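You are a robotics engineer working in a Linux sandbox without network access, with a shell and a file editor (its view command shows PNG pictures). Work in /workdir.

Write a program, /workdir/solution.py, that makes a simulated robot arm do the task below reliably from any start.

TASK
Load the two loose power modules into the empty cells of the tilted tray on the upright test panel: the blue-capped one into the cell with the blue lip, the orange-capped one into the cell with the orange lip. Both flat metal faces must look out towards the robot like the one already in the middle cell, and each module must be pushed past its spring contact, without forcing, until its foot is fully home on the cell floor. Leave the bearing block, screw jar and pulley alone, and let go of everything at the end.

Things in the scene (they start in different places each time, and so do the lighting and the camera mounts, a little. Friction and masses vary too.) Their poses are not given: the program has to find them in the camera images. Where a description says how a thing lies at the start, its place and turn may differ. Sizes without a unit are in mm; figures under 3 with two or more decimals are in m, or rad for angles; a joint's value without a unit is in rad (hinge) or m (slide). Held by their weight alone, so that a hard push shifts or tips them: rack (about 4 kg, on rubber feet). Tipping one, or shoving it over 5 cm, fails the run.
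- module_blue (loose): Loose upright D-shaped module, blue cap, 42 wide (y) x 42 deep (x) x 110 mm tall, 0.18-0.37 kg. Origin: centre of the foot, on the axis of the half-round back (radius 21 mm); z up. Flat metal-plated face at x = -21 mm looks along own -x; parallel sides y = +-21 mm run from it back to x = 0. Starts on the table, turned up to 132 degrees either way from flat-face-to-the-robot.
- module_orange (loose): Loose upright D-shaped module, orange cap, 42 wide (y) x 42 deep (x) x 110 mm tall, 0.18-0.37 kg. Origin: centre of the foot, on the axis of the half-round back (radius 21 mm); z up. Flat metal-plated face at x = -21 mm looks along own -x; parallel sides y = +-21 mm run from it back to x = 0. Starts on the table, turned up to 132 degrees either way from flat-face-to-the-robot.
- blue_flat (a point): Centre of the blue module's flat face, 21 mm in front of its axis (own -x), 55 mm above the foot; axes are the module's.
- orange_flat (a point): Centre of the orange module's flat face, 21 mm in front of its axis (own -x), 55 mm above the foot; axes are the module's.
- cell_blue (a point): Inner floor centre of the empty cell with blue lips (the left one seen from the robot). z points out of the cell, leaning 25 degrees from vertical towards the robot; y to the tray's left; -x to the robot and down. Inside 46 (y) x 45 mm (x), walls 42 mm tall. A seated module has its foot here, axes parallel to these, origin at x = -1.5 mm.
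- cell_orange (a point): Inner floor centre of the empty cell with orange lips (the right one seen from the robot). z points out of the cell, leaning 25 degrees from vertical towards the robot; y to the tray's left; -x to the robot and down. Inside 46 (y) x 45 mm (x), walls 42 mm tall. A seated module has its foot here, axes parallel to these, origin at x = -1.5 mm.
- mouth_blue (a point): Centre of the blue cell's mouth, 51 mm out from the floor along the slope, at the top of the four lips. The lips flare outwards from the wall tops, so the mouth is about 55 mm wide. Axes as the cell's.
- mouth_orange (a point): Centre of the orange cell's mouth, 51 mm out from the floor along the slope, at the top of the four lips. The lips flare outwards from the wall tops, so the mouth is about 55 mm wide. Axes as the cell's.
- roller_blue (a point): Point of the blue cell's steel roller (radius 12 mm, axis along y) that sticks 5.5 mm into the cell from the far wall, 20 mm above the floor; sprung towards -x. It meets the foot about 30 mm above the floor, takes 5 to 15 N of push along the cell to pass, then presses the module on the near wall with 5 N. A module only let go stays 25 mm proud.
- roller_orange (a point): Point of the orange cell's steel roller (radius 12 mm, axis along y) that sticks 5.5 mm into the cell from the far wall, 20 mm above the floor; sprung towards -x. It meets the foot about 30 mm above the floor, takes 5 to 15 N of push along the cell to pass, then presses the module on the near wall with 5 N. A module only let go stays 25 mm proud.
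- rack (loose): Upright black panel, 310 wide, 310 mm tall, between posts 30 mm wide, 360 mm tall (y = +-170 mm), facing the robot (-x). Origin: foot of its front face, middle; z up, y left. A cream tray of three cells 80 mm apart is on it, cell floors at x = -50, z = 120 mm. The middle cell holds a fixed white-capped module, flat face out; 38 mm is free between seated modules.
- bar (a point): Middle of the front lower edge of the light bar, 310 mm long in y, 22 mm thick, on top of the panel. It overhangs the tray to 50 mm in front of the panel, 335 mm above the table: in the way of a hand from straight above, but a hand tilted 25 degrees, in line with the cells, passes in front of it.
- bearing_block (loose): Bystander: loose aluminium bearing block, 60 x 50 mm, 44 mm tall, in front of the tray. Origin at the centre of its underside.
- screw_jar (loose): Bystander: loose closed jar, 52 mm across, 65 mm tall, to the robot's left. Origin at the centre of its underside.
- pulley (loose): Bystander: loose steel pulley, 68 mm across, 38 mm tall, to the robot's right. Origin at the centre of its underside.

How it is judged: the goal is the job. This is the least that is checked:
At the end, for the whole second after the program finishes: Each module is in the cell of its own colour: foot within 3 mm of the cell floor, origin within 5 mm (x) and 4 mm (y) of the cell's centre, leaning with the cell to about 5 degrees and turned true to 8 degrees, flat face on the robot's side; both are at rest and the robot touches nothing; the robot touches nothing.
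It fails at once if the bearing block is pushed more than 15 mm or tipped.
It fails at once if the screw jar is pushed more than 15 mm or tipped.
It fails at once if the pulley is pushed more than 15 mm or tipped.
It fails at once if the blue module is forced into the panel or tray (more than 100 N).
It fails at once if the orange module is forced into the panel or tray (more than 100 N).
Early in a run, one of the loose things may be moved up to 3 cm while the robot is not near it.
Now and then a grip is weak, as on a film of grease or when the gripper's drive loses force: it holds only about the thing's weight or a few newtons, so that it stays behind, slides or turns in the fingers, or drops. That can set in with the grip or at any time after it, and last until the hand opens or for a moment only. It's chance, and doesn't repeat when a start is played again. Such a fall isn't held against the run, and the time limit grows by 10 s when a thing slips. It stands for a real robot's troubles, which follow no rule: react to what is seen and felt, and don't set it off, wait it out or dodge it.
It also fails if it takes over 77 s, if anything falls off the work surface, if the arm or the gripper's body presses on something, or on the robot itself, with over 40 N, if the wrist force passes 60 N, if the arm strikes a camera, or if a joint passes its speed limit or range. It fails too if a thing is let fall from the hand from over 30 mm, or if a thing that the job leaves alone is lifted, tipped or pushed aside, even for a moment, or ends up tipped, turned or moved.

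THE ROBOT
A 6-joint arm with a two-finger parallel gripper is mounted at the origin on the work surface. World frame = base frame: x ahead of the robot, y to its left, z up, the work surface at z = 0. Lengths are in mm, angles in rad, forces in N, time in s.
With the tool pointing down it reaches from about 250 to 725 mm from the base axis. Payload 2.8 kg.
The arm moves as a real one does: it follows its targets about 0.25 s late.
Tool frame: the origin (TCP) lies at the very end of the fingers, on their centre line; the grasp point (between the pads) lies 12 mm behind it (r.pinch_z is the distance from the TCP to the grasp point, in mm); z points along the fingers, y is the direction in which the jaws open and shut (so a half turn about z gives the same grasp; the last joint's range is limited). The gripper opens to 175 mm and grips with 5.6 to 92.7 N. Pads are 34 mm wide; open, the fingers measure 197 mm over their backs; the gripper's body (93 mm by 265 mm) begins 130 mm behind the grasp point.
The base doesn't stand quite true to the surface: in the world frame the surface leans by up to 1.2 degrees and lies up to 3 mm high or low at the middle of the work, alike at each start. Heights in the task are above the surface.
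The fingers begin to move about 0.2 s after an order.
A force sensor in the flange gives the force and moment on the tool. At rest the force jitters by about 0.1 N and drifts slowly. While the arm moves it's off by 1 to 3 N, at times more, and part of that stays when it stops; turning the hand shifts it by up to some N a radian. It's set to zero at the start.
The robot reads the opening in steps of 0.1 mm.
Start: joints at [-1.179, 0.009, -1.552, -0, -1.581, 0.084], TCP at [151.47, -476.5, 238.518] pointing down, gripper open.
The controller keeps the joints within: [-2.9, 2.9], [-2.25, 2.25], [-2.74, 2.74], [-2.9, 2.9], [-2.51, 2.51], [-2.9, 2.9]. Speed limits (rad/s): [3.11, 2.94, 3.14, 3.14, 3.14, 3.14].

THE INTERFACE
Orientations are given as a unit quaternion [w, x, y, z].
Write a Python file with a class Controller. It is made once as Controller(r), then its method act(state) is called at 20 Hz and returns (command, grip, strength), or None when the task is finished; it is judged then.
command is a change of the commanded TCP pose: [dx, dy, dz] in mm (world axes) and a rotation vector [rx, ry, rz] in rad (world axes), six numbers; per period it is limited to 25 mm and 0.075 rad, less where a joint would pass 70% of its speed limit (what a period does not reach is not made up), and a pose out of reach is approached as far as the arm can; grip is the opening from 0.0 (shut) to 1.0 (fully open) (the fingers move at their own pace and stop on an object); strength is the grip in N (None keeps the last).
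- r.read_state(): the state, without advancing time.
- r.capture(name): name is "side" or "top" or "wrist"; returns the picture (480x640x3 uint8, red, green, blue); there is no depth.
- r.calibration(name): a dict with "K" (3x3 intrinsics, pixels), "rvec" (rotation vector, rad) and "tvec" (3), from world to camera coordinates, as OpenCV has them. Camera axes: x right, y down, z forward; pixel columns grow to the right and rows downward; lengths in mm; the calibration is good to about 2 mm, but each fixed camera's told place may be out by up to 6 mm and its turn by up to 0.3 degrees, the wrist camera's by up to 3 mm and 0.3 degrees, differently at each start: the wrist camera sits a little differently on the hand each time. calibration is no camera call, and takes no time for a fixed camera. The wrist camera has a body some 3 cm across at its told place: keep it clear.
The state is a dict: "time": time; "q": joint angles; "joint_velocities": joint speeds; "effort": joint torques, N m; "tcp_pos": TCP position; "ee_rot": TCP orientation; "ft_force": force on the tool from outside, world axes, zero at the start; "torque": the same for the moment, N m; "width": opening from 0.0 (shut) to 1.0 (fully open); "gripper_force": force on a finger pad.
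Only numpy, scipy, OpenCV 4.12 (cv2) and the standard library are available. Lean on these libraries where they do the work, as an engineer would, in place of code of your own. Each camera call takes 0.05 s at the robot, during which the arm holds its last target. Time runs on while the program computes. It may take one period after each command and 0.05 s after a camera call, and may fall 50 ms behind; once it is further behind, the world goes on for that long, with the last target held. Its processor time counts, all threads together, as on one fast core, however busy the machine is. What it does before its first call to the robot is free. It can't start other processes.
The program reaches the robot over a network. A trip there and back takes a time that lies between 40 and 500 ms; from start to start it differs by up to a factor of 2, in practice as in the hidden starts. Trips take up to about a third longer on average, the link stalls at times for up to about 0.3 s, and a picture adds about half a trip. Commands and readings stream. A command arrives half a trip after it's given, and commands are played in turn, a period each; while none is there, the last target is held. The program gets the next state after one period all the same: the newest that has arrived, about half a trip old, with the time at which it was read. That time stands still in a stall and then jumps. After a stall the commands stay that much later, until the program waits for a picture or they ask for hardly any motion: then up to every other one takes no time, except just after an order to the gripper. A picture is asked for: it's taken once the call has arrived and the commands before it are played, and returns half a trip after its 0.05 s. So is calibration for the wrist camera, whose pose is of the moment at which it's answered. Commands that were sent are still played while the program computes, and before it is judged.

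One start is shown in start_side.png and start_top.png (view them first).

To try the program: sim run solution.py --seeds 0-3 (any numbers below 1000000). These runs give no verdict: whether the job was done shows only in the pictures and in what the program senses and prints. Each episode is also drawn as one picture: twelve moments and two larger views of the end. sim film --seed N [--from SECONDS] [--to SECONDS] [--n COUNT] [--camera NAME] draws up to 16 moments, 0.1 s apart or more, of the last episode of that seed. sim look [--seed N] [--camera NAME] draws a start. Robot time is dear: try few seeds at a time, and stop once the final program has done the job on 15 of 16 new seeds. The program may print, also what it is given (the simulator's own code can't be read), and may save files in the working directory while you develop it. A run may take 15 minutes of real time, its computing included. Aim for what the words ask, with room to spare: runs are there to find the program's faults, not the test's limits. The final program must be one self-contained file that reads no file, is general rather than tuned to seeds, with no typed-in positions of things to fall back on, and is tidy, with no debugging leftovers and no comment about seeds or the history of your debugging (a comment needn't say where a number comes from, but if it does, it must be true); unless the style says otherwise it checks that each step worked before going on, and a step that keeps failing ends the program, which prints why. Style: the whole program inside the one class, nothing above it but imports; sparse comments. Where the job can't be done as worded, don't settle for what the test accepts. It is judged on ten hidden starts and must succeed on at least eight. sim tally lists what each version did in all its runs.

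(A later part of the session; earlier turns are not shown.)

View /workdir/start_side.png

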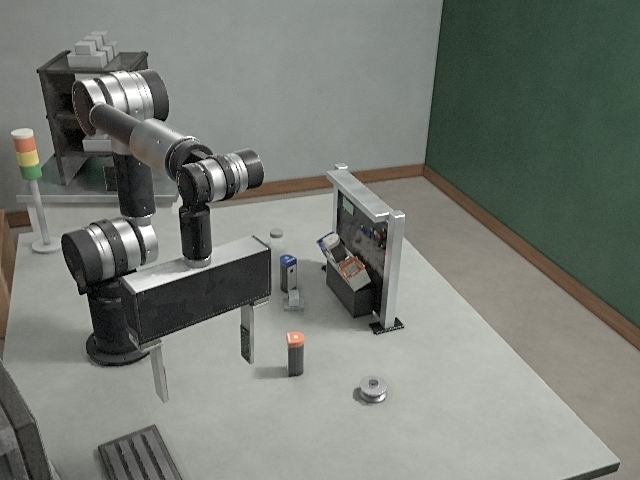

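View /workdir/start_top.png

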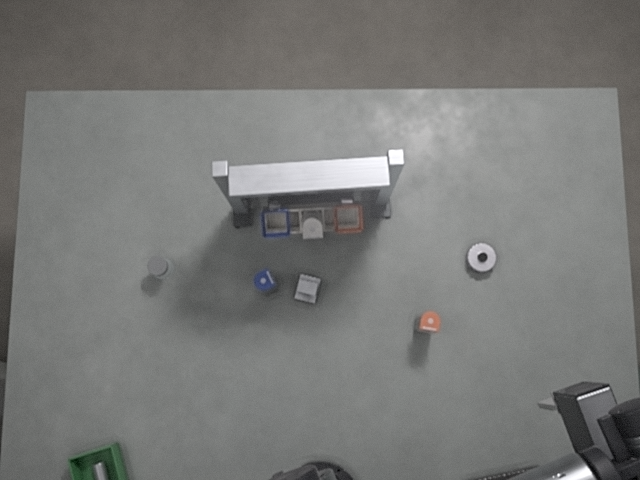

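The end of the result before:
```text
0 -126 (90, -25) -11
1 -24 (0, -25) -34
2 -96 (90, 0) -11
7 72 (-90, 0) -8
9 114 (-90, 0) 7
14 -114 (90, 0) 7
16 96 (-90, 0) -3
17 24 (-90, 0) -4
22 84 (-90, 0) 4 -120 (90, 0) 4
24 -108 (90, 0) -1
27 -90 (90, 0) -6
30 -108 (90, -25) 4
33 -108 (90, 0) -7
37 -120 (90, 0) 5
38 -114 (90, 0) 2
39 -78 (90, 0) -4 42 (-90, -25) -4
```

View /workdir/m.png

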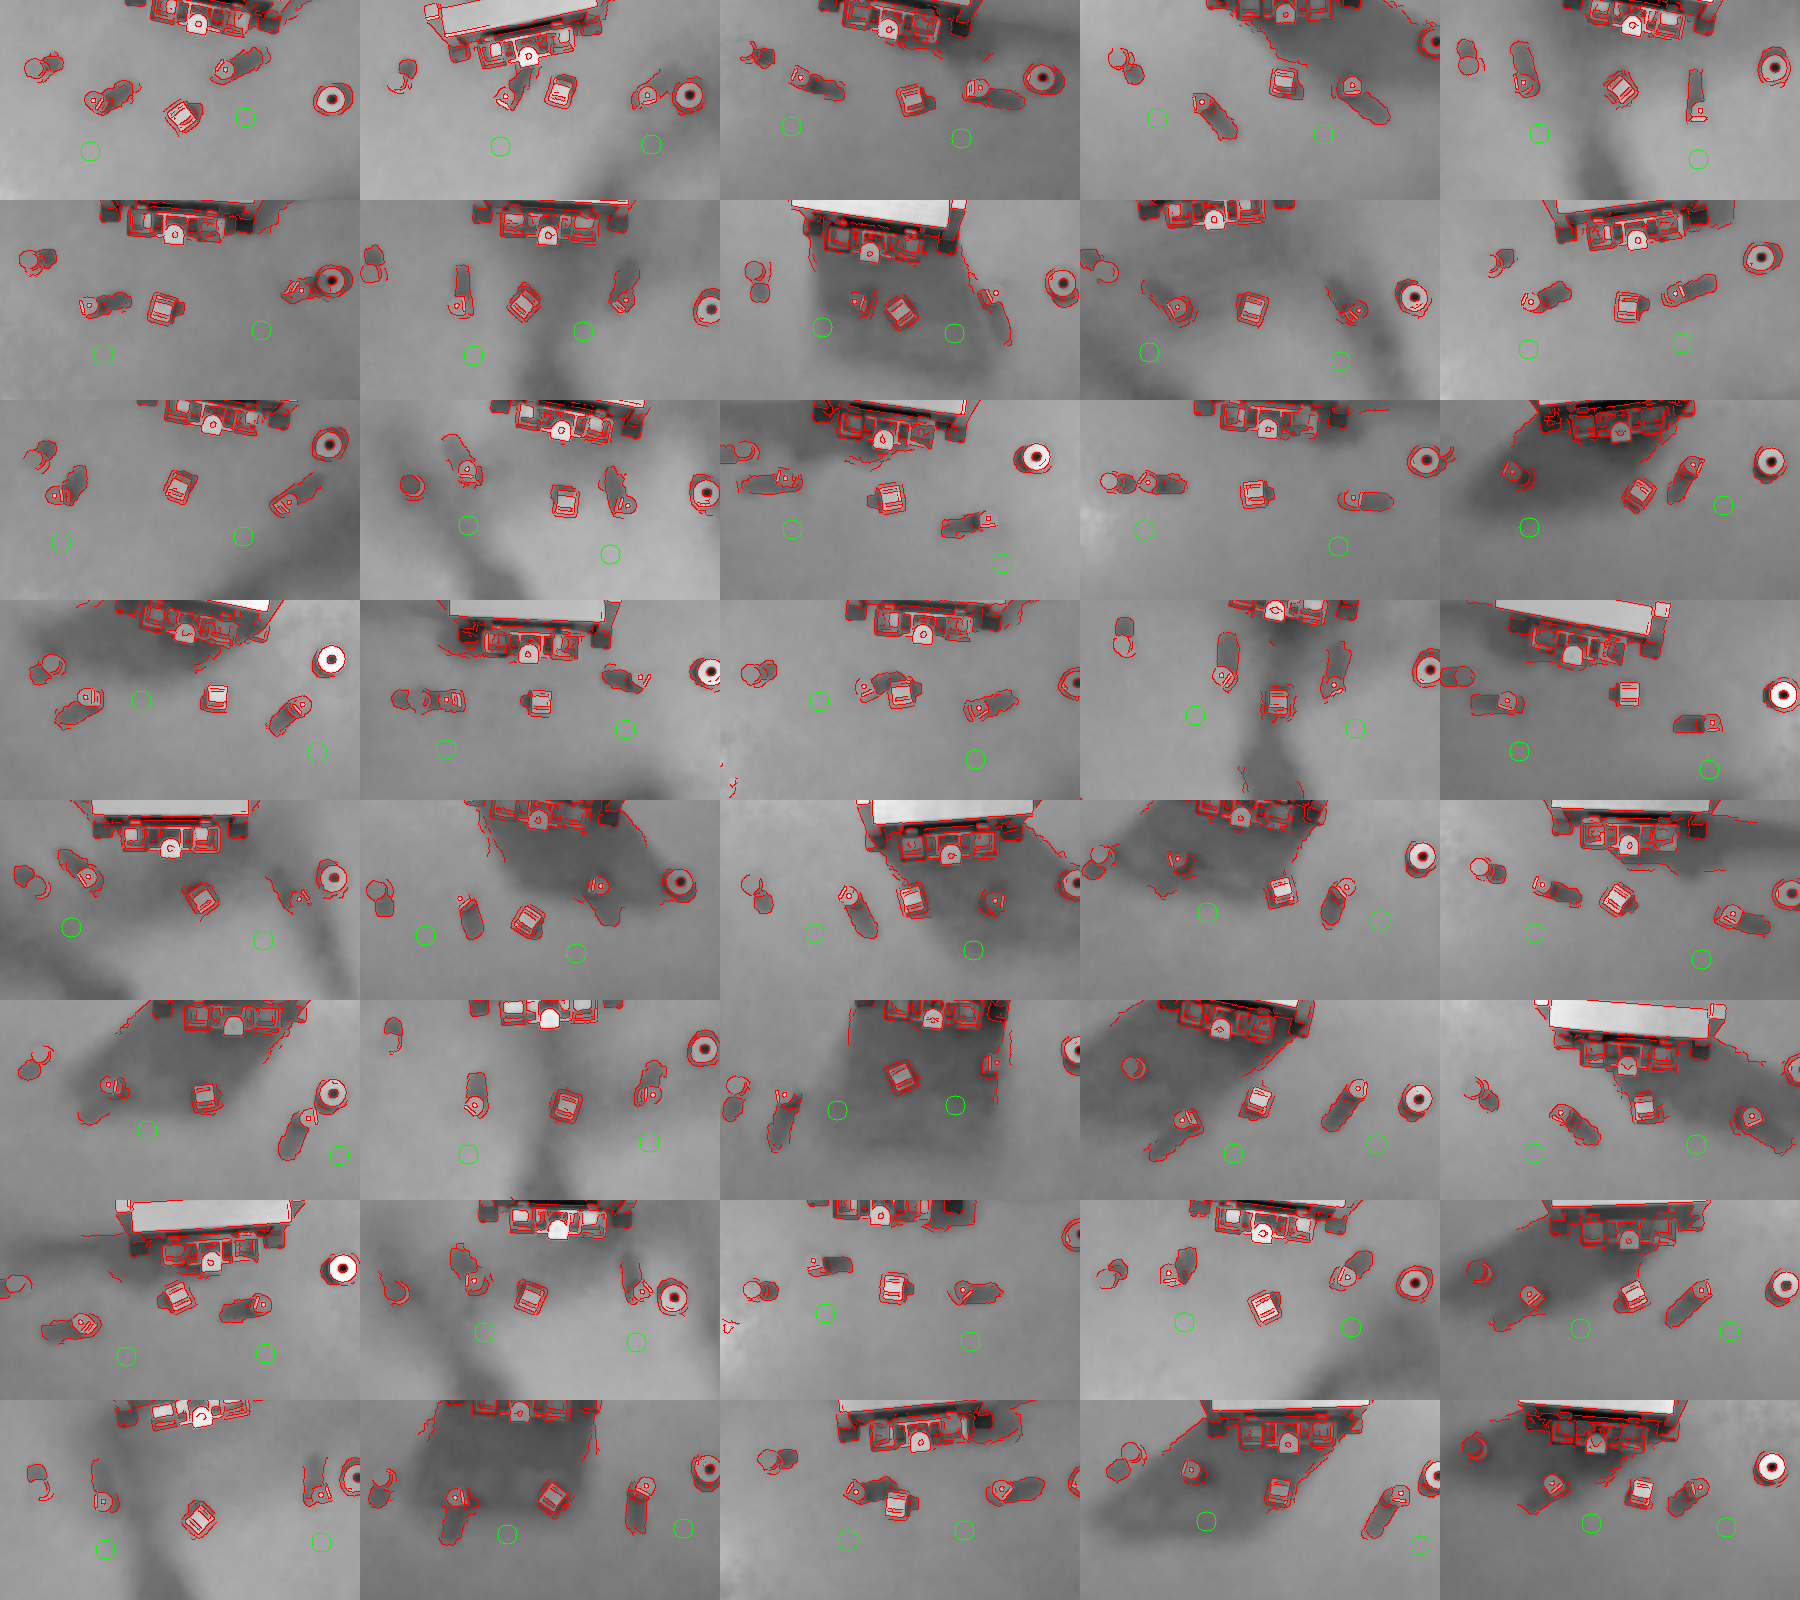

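```bash
cd /workdir; sed -n 1,275p solution.py; awk 'length>120' solution.py
```

```text
import cv2
import numpy as np
from scipy.ndimage import map_coordinates
from scipy.optimize import least_squares
from scipy.spatial.transform import Rotation


class Controller:
    """Loads the blue and the orange power module into their cells.

    Frames are 4x4 matrices in mm. A module's frame ("cap") is at the top of its axis, the
    tray's on the floor of the middle cell; "hand" is a TCP frame and "held" a cap in it.
    Steps are generators that yield commands.
    """

    class Failed(Exception):
        pass

    DT = 0.05
    STROKE = 175.0
    OPEN, AJAR = 80.0, 63.0
    GRIP_FORCE = 50.0
    SEAT_FORCE = 21.0
    ATTEMPTS = 10

    HEIGHT, RADIUS, CAP_DEPTH = 110.0, 21.0, 12.0
    LEAN = np.radians(25)
    MOUTH = 51.0
    CELL_Y = {"blue": 80.0, "orange": -80.0}
    CHROMA = {"blue": (-0.6, -0.4, 1.0), "orange": (1.0, -0.4, -0.6)}

    DOWN = np.diag([1.0, -1.0, -1.0, 1.0])
    BITE = 33.0  # fingertips below the cap, which keeps them above the tallest bystander
    HOVER = 58.0
    TRAVEL = 240.0  # TCP height at which an upright gripper's body is above the rack
    JOINT_RANGE = np.array([2.83, 2.15, 2.62, 2.8, 2.4, 2.83])
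    # Centre and half size in the tool frame: fingers, body, camera, stem, wrist.
    HAND = np.array([[[0, 0, -71], [17, 52, 71]],
                     [[0, 0, -197], [47, 133, 56]],
                     [[81, -11, -243], [17, 17, 17]],
                     [[0, 0, -305], [45, 45, 55]],
                     [[0, 0, -420], [85, 85, 60]]], float)
    # A grip is the hand's turn about the module and its lean from the module's axis, in
    # degrees. Only DIRECT can load a module; the others move it to where DIRECT is possible.
    DIRECT = (0, 0)
    STANDING_GRIPS = [(turn, lean) for lean in (0, -25, 25) for turn in (0, 90, -90, 180)]
    LYING_GRIPS = [grip for lean in (45, 57, 67, 90, 115) for grip in ((0, -lean), (180, lean))]

    def __init__(self, r):
        self.r = r
        self.opening = self.OPEN
        self.seated = []
        self.last_time = None
        self.steps = self.run()

    def act(self, state):
        self.stalled = state["time"] == self.last_time
        self.state, self.last_time = state, state["time"]
        try:
            return next(self.steps), self.opening / self.STROKE, self.GRIP_FORCE
        except StopIteration:
            print("Both modules are seated.")
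        except self.Failed as reason:
            print("Stopped:", reason)
        return None

    # ---- the job ----

    def run(self):
        self.target = self.home = self.tcp()
        told = self.r.calibration("wrist")
        self.lens, self.mount = told["K"], np.linalg.inv(self.home) @ self.camera_frame(told)
        self.overview = self.look("top")
        self.tray = self.spot_tray(self.overview)
        caps = {colour: self.spot_module(self.overview, colour) for colour in self.CELL_Y}
        self.caps = dict(sorted(caps.items(), key=lambda item: item[1][1, 3]))
        yield from self.move(self.viewpoint(0.0))
        self.measure_tray(self.look())
        for _ in range(self.ATTEMPTS):
            # Each step returns where the module is afterwards, or None if it was lost.
            colour = self.choose_module()
            cap = self.caps.pop(colour)
            if self.proud(colour, cap) is None:
                cap = yield from self.carry(colour, cap)
            else:
                cap = yield from self.press(colour, cap)
            if colour not in self.seated:
                self.caps = {colour: cap, **self.caps}
                if cap is None:
                    yield from self.search(colour)
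            if not self.caps:
                return
        raise self.Failed(f"{' and '.join(self.caps)} not seated after {self.ATTEMPTS} attempts")

    def search(self, colour):
        print(f"The {colour} module is lost; looking for it.")
        self.opening = self.OPEN
        yield from self.move(*self.route(self.home))
        self.overview = self.look("top")
        self.caps = {colour: self.spot_module(self.overview, colour) for colour in self.caps}

    def carry(self, colour, cap):
        """Takes a module from the table to its cell, or to where it can be gripped for that."""
        cap, grip = yield from self.approach(colour, cap)
        if cap is None:
            return None
        held = yield from self.pick(colour, cap, grip)
        if held is None:
            return cap
        if grip != self.DIRECT:
            return (yield from self.set_down(colour, held))
        yield from self.move(*self.route(self.viewpoint(self.CELL_Y[colour])))
        picture = self.look()
        if not self.holds(picture, colour, held):
            return (yield from self.give_up_grip(colour, held))
        self.measure_tray(picture)
        return (yield from self.insert(colour, held))

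    def approach(self, colour, cap):
        """Hovers over a module on the table; returns its frame and the grip to take it with."""
        self.opening = self.OPEN if self.standing(cap) else self.AJAR
        if not (self.standing(cap) and self.hovering(cap)):
            yield from self.move(*self.route(self.level(self.grasp(cap, self.choose_grip(cap)))))
            cap = self.find_on_table(self.look(), colour, cap)
        for _ in range(3):
            if cap is None:
                break
            grip = self.choose_grip(cap)
            hover = self.raised(self.grasp(cap, grip), self.HOVER)
            low = self.standing(cap) and self.hovering(cap) and grip[1] == 0
            yield from self.move(*self.route(hover, hover[2, 3] if low else self.TRAVEL))
            if not self.standing(cap):
                return cap, grip
            before, cap = cap, self.find_on_table(self.look(), colour, cap)
            if cap is not None and before[:3, 0] @ cap[:3, 0] > 0.97 and self.feasible(self.grasp(cap, grip), 8):
                return cap, grip
        return None, None

    def pick(self, colour, cap, grip):
        """Grips a module and lifts it a little; returns it as held, or None if it stays behind."""
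        hand = self.grasp(cap, grip)
        held = np.linalg.inv(hand) @ cap
        yield from self.move(self.raised(hand, self.HOVER - 10), hand, speed=160)
        yield from self.jaws(0.0)
        if self.standing(cap):
            picture = self.look()
            held = self.in_hand(picture, colour, np.linalg.inv(picture["hand"]) @ cap, (10, 10, 1, 0.3, 0.3, 5))
        if held is not None and self.gripping():
            yield from self.move(self.raised(hand, 12), speed=100)
            firm = self.gripping() and self.state["gripper_force"] > self.GRIP_FORCE / 2
            if firm and (not self.standing(cap) or self.holds(self.look(), colour, held)):
                return held
            yield from self.lower(12)
        print(f"The grip on the {colour} module did not hold.")
        yield from self.jaws(self.OPEN)
        return None

    def give_up_grip(self, colour, held):
        print(f"The {colour} module has slipped or does not enter its cell.")
        now = self.in_hand(self.look(), colour, held)
        return (yield from self.set_down(colour, held if now is None else now))

    def set_down(self, colour, held):
        """Puts the module on a free spot, standing if the grip allows."""
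        if not self.gripping():
            return None
        cap = self.choose_rest(held)
        hand = cap @ np.linalg.inv(held)
        in_view = held[2, 2] < -0.8
        yield from self.move(*self.route(self.raised(hand, self.BITE if in_view else 20)))
        now = self.in_hand(self.look(), colour, held) if in_view else None
        if now is not None:
            if self.slipped(held, now):
                hand = cap @ np.linalg.inv(now)
            yield from self.move(self.raised(hand, 8))
        if not self.gripping():
            return None
        yield from self.lower(self.target[2, 3] - hand[2, 3] + 14)
        yield from self.jaws(self.OPEN)
        return cap

    def lower(self, most):
        """Goes down until the table takes the load."""
        zero, start = (yield from self.tare()), self.target
        for down in np.arange(0, most, 0.65):
            yield from self.fresh_reading()
            if self.state["ft_force"][2] - zero[2] > 5:
                yield self.step(self.at_height(self.target, self.tcp()[2, 3]))
                return
            yield self.step(self.raised(start, -down))

    def insert(self, colour, held):
        home = self.seat(colour) @ self.DOWN @ self.frame(-held[:3, 3])
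        yield from self.move(self.shifted(home, (-45, 0, 70)), self.shifted(home, (0, 0, 66)),
                             self.shifted(home, (0, 0, self.MOUTH + 5)), speed=200)
        bottomed = self.holds(self.look(), colour, held) and (yield from self.push(home))
        if not bottomed and self.gripping() and self.find_in_cell(self.look(), colour) is None:
            yield from self.withdraw(colour)
            return (yield from self.give_up_grip(colour, held))
        return (yield from self.release(colour, bottomed))

    def press(self, colour, cap):
        """Pushes a module that stands proud in its cell home with the shut fingertips."""
        print(f"The {colour} module is not home; pressing it in.")
        self.opening = 0.0
        home = self.seat(colour) @ self.DOWN
        x, y, proud = self.apply(np.linalg.inv(self.seat(colour)), cap[:3, 3])
        # Left proud, a module leans on the near wall: the fingertips draw it upright as they push.
        touch = self.shifted(home, (0.5 * x, y, proud + 11))
        yield from self.move(self.shifted(home, (-30, 0, 85)), self.shifted(touch, (0, 0, 15)), touch, speed=200)
        bottomed = yield from self.push(home, draw=max(-x, 0))
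        yield from self.move(self.shifted(self.target, (0, 0, 6)))
        return (yield from self.release(colour, bottomed))

    def release(self, colour, bottomed):
        """Lets go and backs off; a module is seated if it bottomed and is not seen to stand proud."""
        yield from self.jaws(self.AJAR)
        cap = self.find_in_cell(self.look(), colour)
        if bottomed and (cap is None or self.proud(colour, cap) < 4):
            self.seated.append(colour)
        yield from self.withdraw(colour)
        return cap

    def withdraw(self, colour):
        out = self.apply(np.linalg.inv(self.tray), self.target[:3, 3])[2]
        yield from self.move(self.shifted(self.target, (0, 0, 156 - out)), self.viewpoint(self.CELL_Y[colour]))

    def push(self, home, draw=0.0):
        """Feeds the hand down a cell, giving way sideways; returns whether it met the floor."""
        axes = self.tray[:3, :3]
        zero = yield from self.tare()
        offset = axes.T @ (self.target[:3, 3] - home[:3, 3])
        loaded, firm, lead = self.gripping(), 0, 2.7
        for _ in range(int(9 / self.DT)):
            yield from self.fresh_reading()
            force = axes.T @ (self.state["ft_force"] - zero)
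            left = axes[:, 2] @ (self.state["tcp_pos"] - home[:3, 3])
            firm = firm + 1 if force[2] > self.SEAT_FORCE else 0
            draw = draw if left > 10 else 0
            if firm >= 3 and draw <= 0 or force[2] > 30 or left < -11 or loaded != self.gripping():
                break
            if draw > 0 and force[2] > 4:
                offset[0], draw = offset[0] + 1, draw - 1
            side = np.sign(force[:2]) * np.maximum(np.abs(force[:2]) - 4, 0)
            offset[:2] += np.clip(0.025 * side, -0.3, 0.3)
            # Slow at the lips and near the floor; against a load the target's lead may only creep up.
            lead = 2.7 if force[2] < 7 else lead + 0.15 * (14 < force[2] < self.SEAT_FORCE)
            offset[2] -= self.DT * np.interp(offset[2], (1, 7, 34, 40), (4.5, 22, 22, 14))
            offset[2] = max(offset[2], left - np.interp(force[2], (7, 14), (14, lead)))
            yield self.step(self.shifted(home, offset))
        yield from self.move(self.tcp() if firm else self.target, wait=False)
        yield from self.pause(0.25)
        return firm > 0 and left < 4

    def gripping(self):
        return self.opening == 0 and 36 < self.state["width"] * self.STROKE < 54

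    # ---- planning ----

    def viewpoint(self, y):
        """In front of the tray, with the wrist camera looking down into the cells."""
        return self.tray @ self.frame((-90, y, 174)) @ self.DOWN

    def seat(self, colour):
        return self.tray @ self.frame((-1.0, self.CELL_Y[colour], self.HEIGHT))

    def proud(self, colour, cap):
        """How far a module stands out from its seat, or None if it is not in its cell."""
        offset = np.linalg.inv(self.seat(colour)) @ cap
        inside = np.abs(offset[:2, 3]).max() < 32 and -10 < offset[2, 3] < 42 and offset[0, 0] > 0.95
        return offset[2, 3] if inside else None

    @staticmethod
    def standing(cap):
        return cap[2, 2] > 0.7
```

```bash
cd /workdir; python3 - <<'E'
s=open('solution.py').read()
s=s.replace('''            firm = firm + 1 if force[2] > self.SEAT_FORCE else 0
''','''            most = self.ROLLER_FORCE if 8 < left < 32 else self.SEAT_FORCE
            firm = firm + 1 if force[2] > most else 0
''').replace("if firm >= 3 and draw <= 0 or force[2] > 30 or left < -11 or","if (firm >= 3 and draw <= 0) or force[2] > most + 9 or left < -11 or").replace("(14 < force[2] < self.SEAT_FORCE)","(14 < force[2] < most)")
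s=s.replace("    SEAT_FORCE = 21.0\n","    SEAT_FORCE, ROLLER_FORCE = 21.0, 27.0\n").replace("JOINT_RANGE","USABLE_JOINT_RANGE")
s=s.replace("        return fit.x if fit.cost < 1 and fit.x[4] < -0.4 and np.all(np.abs(fit.x) < self.USABLE_JOINT_RANGE) else None","        usable = fit.x[4] < -0.4 and np.all(np.abs(fit.x) < self.USABLE_JOINT_RANGE)\n        return fit.x if fit.cost < 1 and usable else None")
open('solution.py','w').write(s)
E
sim run solution.py --seeds 200-207
```

```text
seed 200: ran (52.45 s, 0.94 s of it while the program computed)
  peaks (forces smoothed over 0.04 s; joint_speed as a share of its limit): {'wrist_N': 29.2, 'joint_speed': 0.4}
  printed:
    Both modules are seated.
seed 201: ran (52.58 s, 0.91 s of it while the program computed)
  peaks (forces smoothed over 0.04 s; joint_speed as a share of its limit): {'wrist_N': 39.59, 'joint_speed': 0.48}
  printed:
    Both modules are seated.
seed 202: ran (41.51 s, 0.79 s of it while the program computed)
  peaks (forces smoothed over 0.04 s; joint_speed as a share of its limit): {'wrist_N': 35.16, 'joint_speed': 0.45}
  printed:
    Both modules are seated.
seed 203: ran (43.18 s, 0.56 s of it while the program computed)
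  peaks (forces smoothed over 0.04 s; joint_speed as a share of its limit): {'wrist_N': 31.18, 'joint_speed': 0.53}
  printed:
    Both modules are seated.
seed 204: ran (52.59 s, 0.96 s of it while the program computed)
  peaks (forces smoothed over 0.04 s; joint_speed as a share of its limit): {'wrist_N': 34.02, 'joint_speed': 0.42}
  printed:
    Both modules are seated.
seed 205: ran (64.63 s, 1.02 s of it while the program computed)
  peaks (forces smoothed over 0.04 s; joint_speed as a share of its limit): {'wrist_N': 35.86, 'joint_speed': 0.34}
  printed:
    The grip on the blue module did not hold.
    The orange module has slipped or does not enter its cell.
    Both modules are seated.
seed 206: ran (42.99 s, 0.57 s of it while the program computed)
  peaks (forces smoothed over 0.04 s; joint_speed as a share of its limit): {'wrist_N': 35.27, 'joint_speed': 0.52}
  printed:
    Both modules are seated.
seed 207: ran (54.1 s, 0.81 s of it while the program computed)
  peaks (forces smoothed over 0.04 s; joint_speed as a share of its limit): {'wrist_N': 34.77, 'joint_speed': 0.58}
  printed:
    Both modules are seated.
seed 200 drawn, picture: /workdir/pics/film_34_200.png
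seed 201 drawn, picture: /workdir/pics/film_34_201.png
seed 202 drawn, picture: /workdir/pics/film_34_202.png
seed 203 drawn, picture: /workdir/pics/film_34_203.png
seed 204 drawn, picture: /workdir/pics/film_34_204.png
seed 205 drawn, picture: /workdir/pics/film_34_205.png
seed 206 drawn, picture: /workdir/pics/film_34_206.png
seed 207 drawn, picture: /workdir/pics/film_34_207.png
8 run
```

```bash
cd /workdir; sim run solution.py --seeds 208-215; python3 - <<'E'
import cv2,glob,numpy as np
T=[]
for s in range(200,216):
    im=cv2.imread(sorted(glob.glob(f'pics/film_*_{s}.png'))[-1])[675:]
    T.append(cv2.putText(np.hstack([im[40:240,0:600],cv2.resize(im[90:320,700:1100],(348,200))]),str(s),(5,25),0,.8,(0,255,255),2))
cv2.imwrite('m.png',np.vstack([np.hstack(T[i:i+2]) for i in range(0,16,2)]))
E
```

View /workdir/m.png

```text
seed 208: ran (44.21 s, 0.64 s of it while the program computed)
  peaks (forces smoothed over 0.04 s; joint_speed as a share of its limit): {'wrist_N': 30.36, 'joint_speed': 0.49}
  printed:
    Both modules are seated.
seed 209: ran (52.12 s, 0.74 s of it while the program computed)
  peaks (forces smoothed over 0.04 s; joint_speed as a share of its limit): {'wrist_N': 31.02, 'joint_speed': 0.51}
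  printed:
    Both modules are seated.
seed 210: ran (50.47 s, 0.89 s of it while the program computed)
  peaks (forces smoothed over 0.04 s; joint_speed as a share of its limit): {'wrist_N': 30.66, 'joint_speed': 0.48}
  printed:
    Both modules are seated.
seed 211: ran (42.27 s, 0.59 s of it while the program computed)
  peaks (forces smoothed over 0.04 s; joint_speed as a share of its limit): {'wrist_N': 32.46, 'joint_speed': 0.58}
  printed:
    Both modules are seated.
seed 212: ran (41.78 s, 0.55 s of it while the program computed)
  peaks (forces smoothed over 0.04 s; joint_speed as a share of its limit): {'wrist_N': 37.04, 'joint_speed': 0.52}
  printed:
    Both modules are seated.
seed 213: ran (63.84 s, 1.06 s of it while the program computed)
  peaks (forces smoothed over 0.04 s; joint_speed as a share of its limit): {'wrist_N': 30.57, 'joint_speed': 0.49}
  printed:
    The blue module has slipped or does not enter its cell.
    Both modules are seated.
seed 214: ran (79.42 s, 1.31 s of it while the program computed)
  peaks (forces smoothed over 0.04 s; joint_speed as a share of its limit): {'wrist_N': 36.81, 'joint_speed': 0.55}
  printed:
    The grip on the orange module did not hold.
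    The grip on the orange module did not hold.
    Both modules are seated.
seed 215: ran (52.43 s, 0.97 s of it while the program computed)
  peaks (forces smoothed over 0.04 s; joint_speed as a share of its limit): {'wrist_N': 34.82, 'joint_speed': 0.63}
  printed:
    The blue module has slipped or does not enter its cell.
    Both modules are seated.
seed 208 drawn, picture: /workdir/pics/film_42_208.png
seed 209 drawn, picture: /workdir/pics/film_42_209.png
seed 210 drawn, picture: /workdir/pics/film_42_210.png
seed 211 drawn, picture: /workdir/pics/film_42_211.png
seed 212 drawn, picture: /workdir/pics/film_42_212.png
seed 213 drawn, picture: /workdir/pics/film_42_213.png
seed 214 drawn, picture: /workdir/pics/film_42_214.png
seed 215 drawn, picture: /workdir/pics/film_42_215.png
8 run
```

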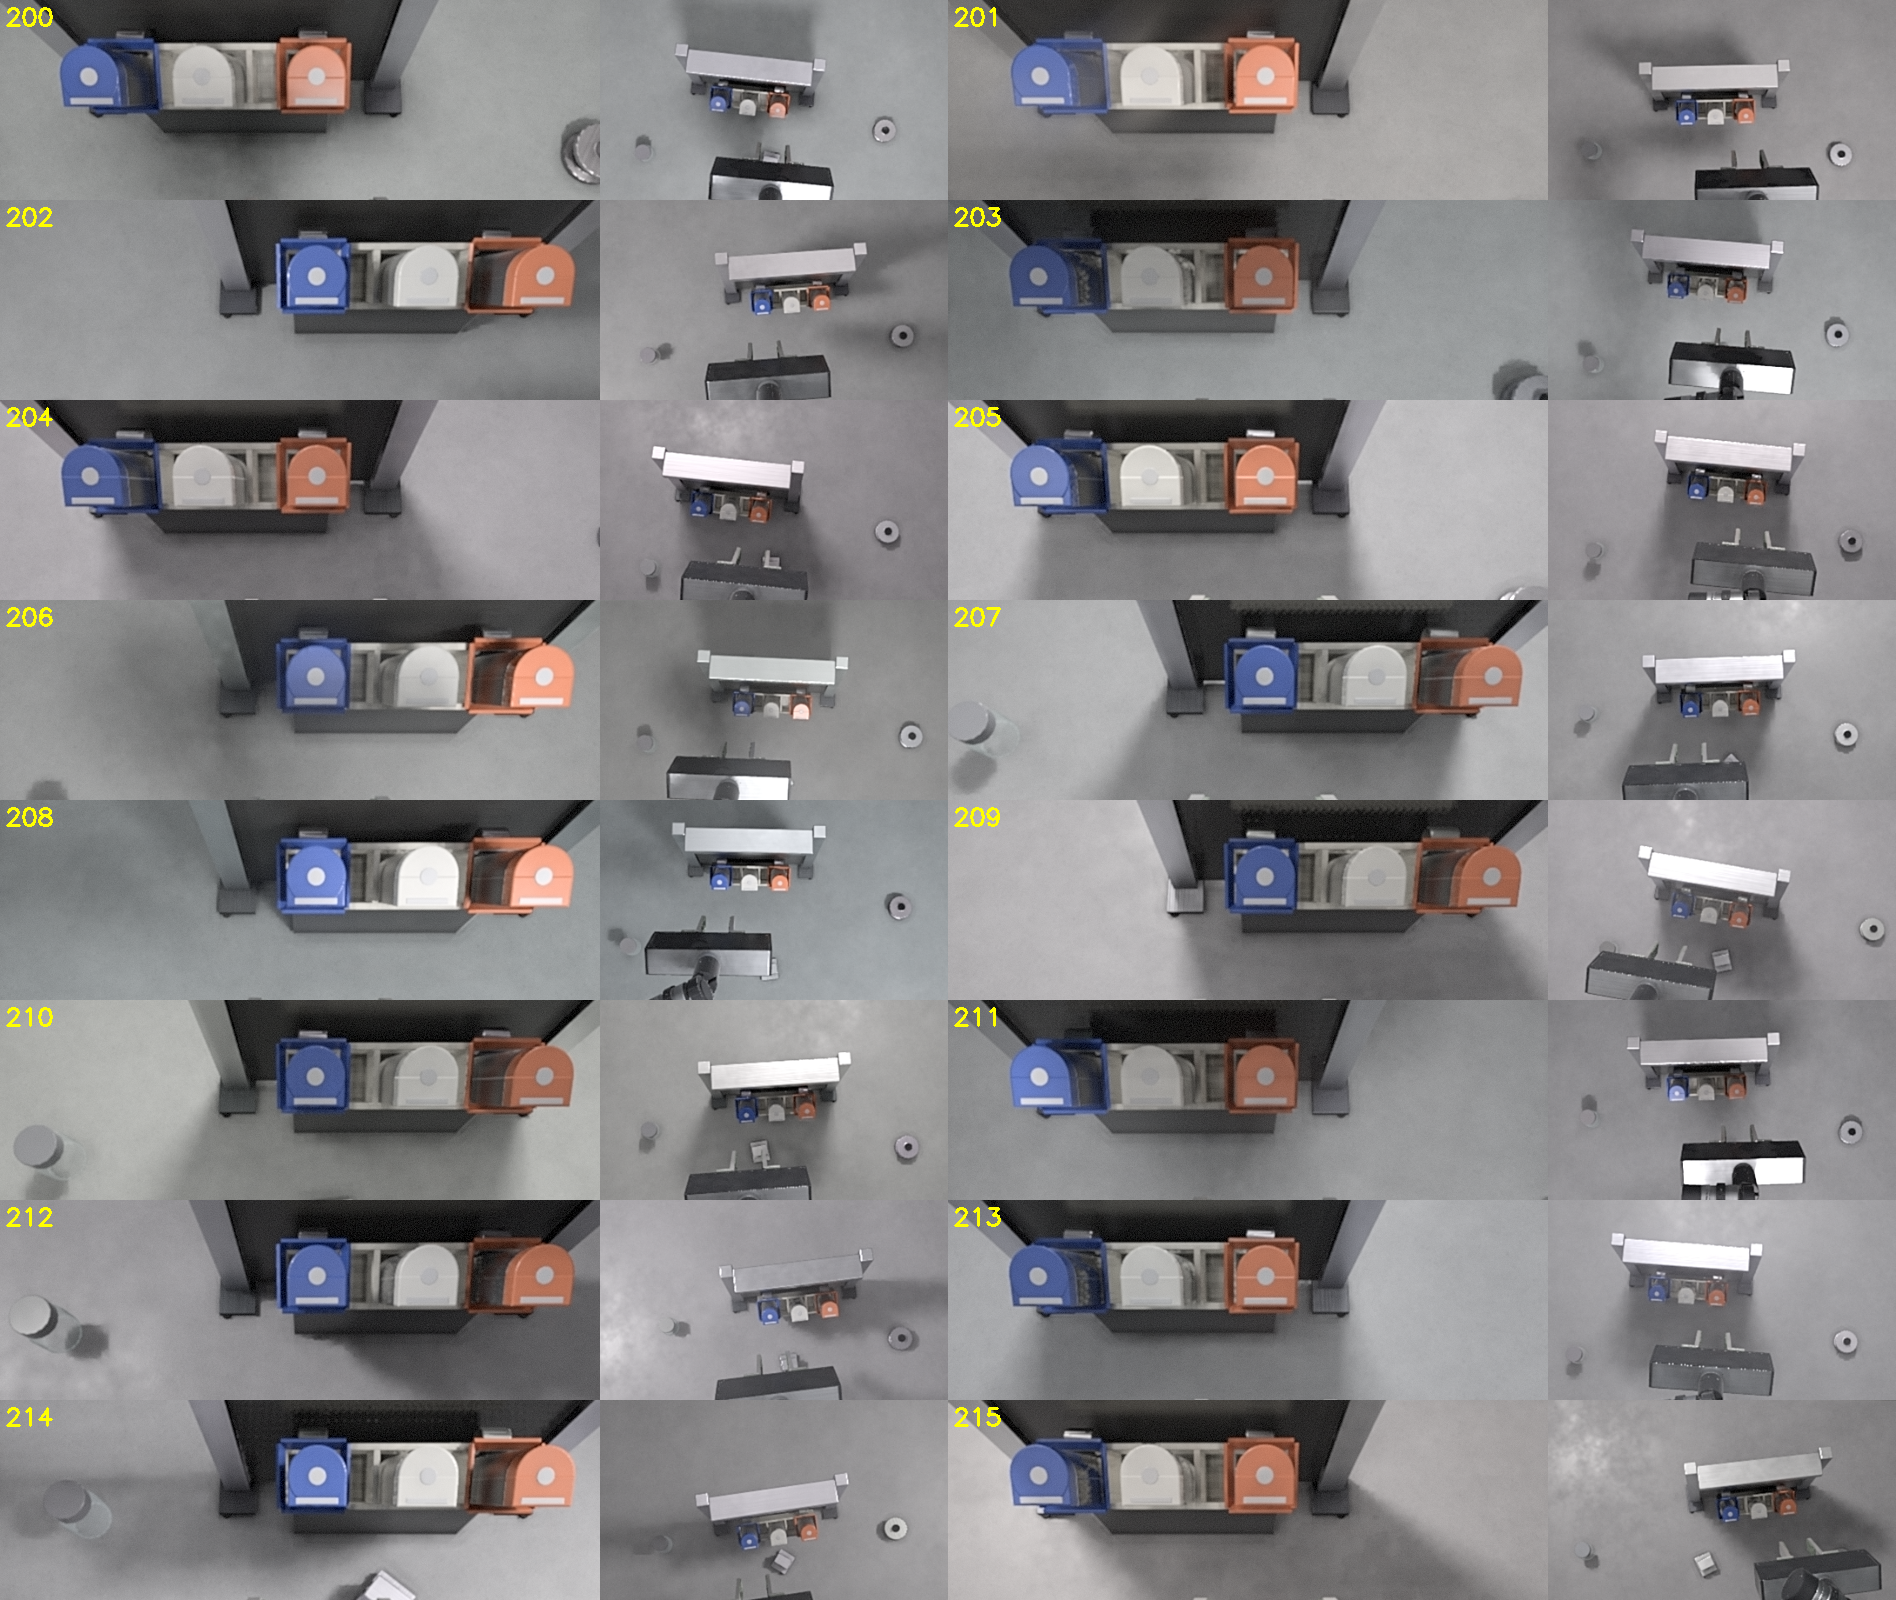

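```bash
cd /workdir; sim tally | tail -30; sim film --seed 214 --n 16; grep -n "print\|open(" solution.py; wc -l solution.py
```

View /workdir/pics/film_42_214.png

```text
versions 1-1: 1 runs
version 2, probe2.py: 1 runs, on seeds 0; peak wrist force 2 N, highest fall 0 mm, largest shift of a thing to be left alone 0 mm
version 3, dev.py: 1 runs, on seeds 0; peak wrist force 40 N, highest fall 0 mm, largest shift of a thing to be left alone 0 mm
version 4, dev.py: 1 runs, on seeds 3; peak wrist force 5 N, highest fall 118 mm, largest shift of a thing to be left alone 0 mm
version 5, dev.py: 4 runs, on seeds 1-4; peak wrist force 35 N, highest fall 0 mm, largest shift of a thing to be left alone 0 mm
version 6, dev.py: 4 runs, on seeds 1,4-5,7; peak wrist force 35 N, highest fall 0 mm, largest shift of a thing to be left alone 0 mm
version 7, dev.py: 2 runs, on seeds 3,6; peak wrist force 30 N, highest fall 145 mm, largest shift of a thing to be left alone 3 mm
version 8, dev.py: 1 runs, on seeds 8; peak wrist force 34 N, highest fall 0 mm, largest shift of a thing to be left alone 0 mm
version 9, dev.py: 2 runs, on seeds 6,10; peak wrist force 34 N, highest fall 145 mm, largest shift of a thing to be left alone 2 mm
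version 10, dev.py: 1 runs, on seeds 11; peak wrist force 33 N, highest fall 4 mm, largest shift of a thing to be left alone 0 mm
version 11, dev.py: 2 runs, on seeds 11-12; peak wrist force 48 N, highest fall 6 mm, largest shift of a thing to be left alone 0 mm
version 12, dev.py: 6 runs, on seeds 100-105; peak wrist force 38 N, highest fall 0 mm, largest shift of a thing to be left alone 0 mm
version 13, solution.py as it stands: 16 runs, on seeds 200-215; peak wrist force 40 N, highest fall 0 mm, largest shift of a thing to be left alone 0 mm
picture: /workdir/pics/part_2_214.png
62:            print("Both modules are seated.")
64:            print("Stopped:", reason)
96:        print(f"The {colour} module is lost; looking for it.")
154:        print(f"The grip on the {colour} module did not hold.")
159:        print(f"The {colour} module has slipped or does not enter its cell.")
204:        print(f"The {colour} module is not home; pressing it in.")
743 solution.py
```

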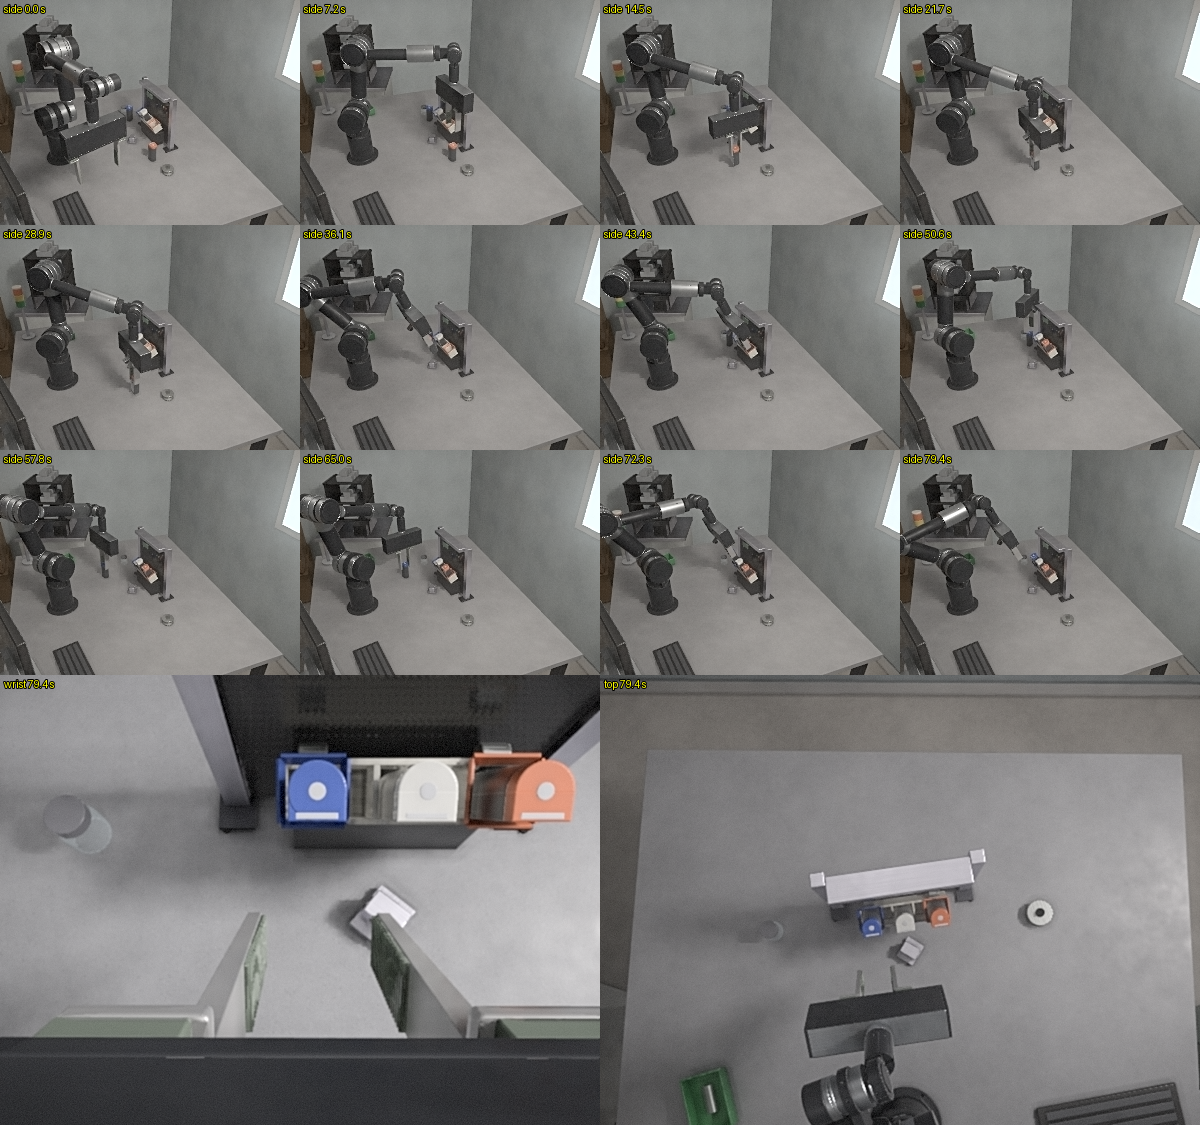

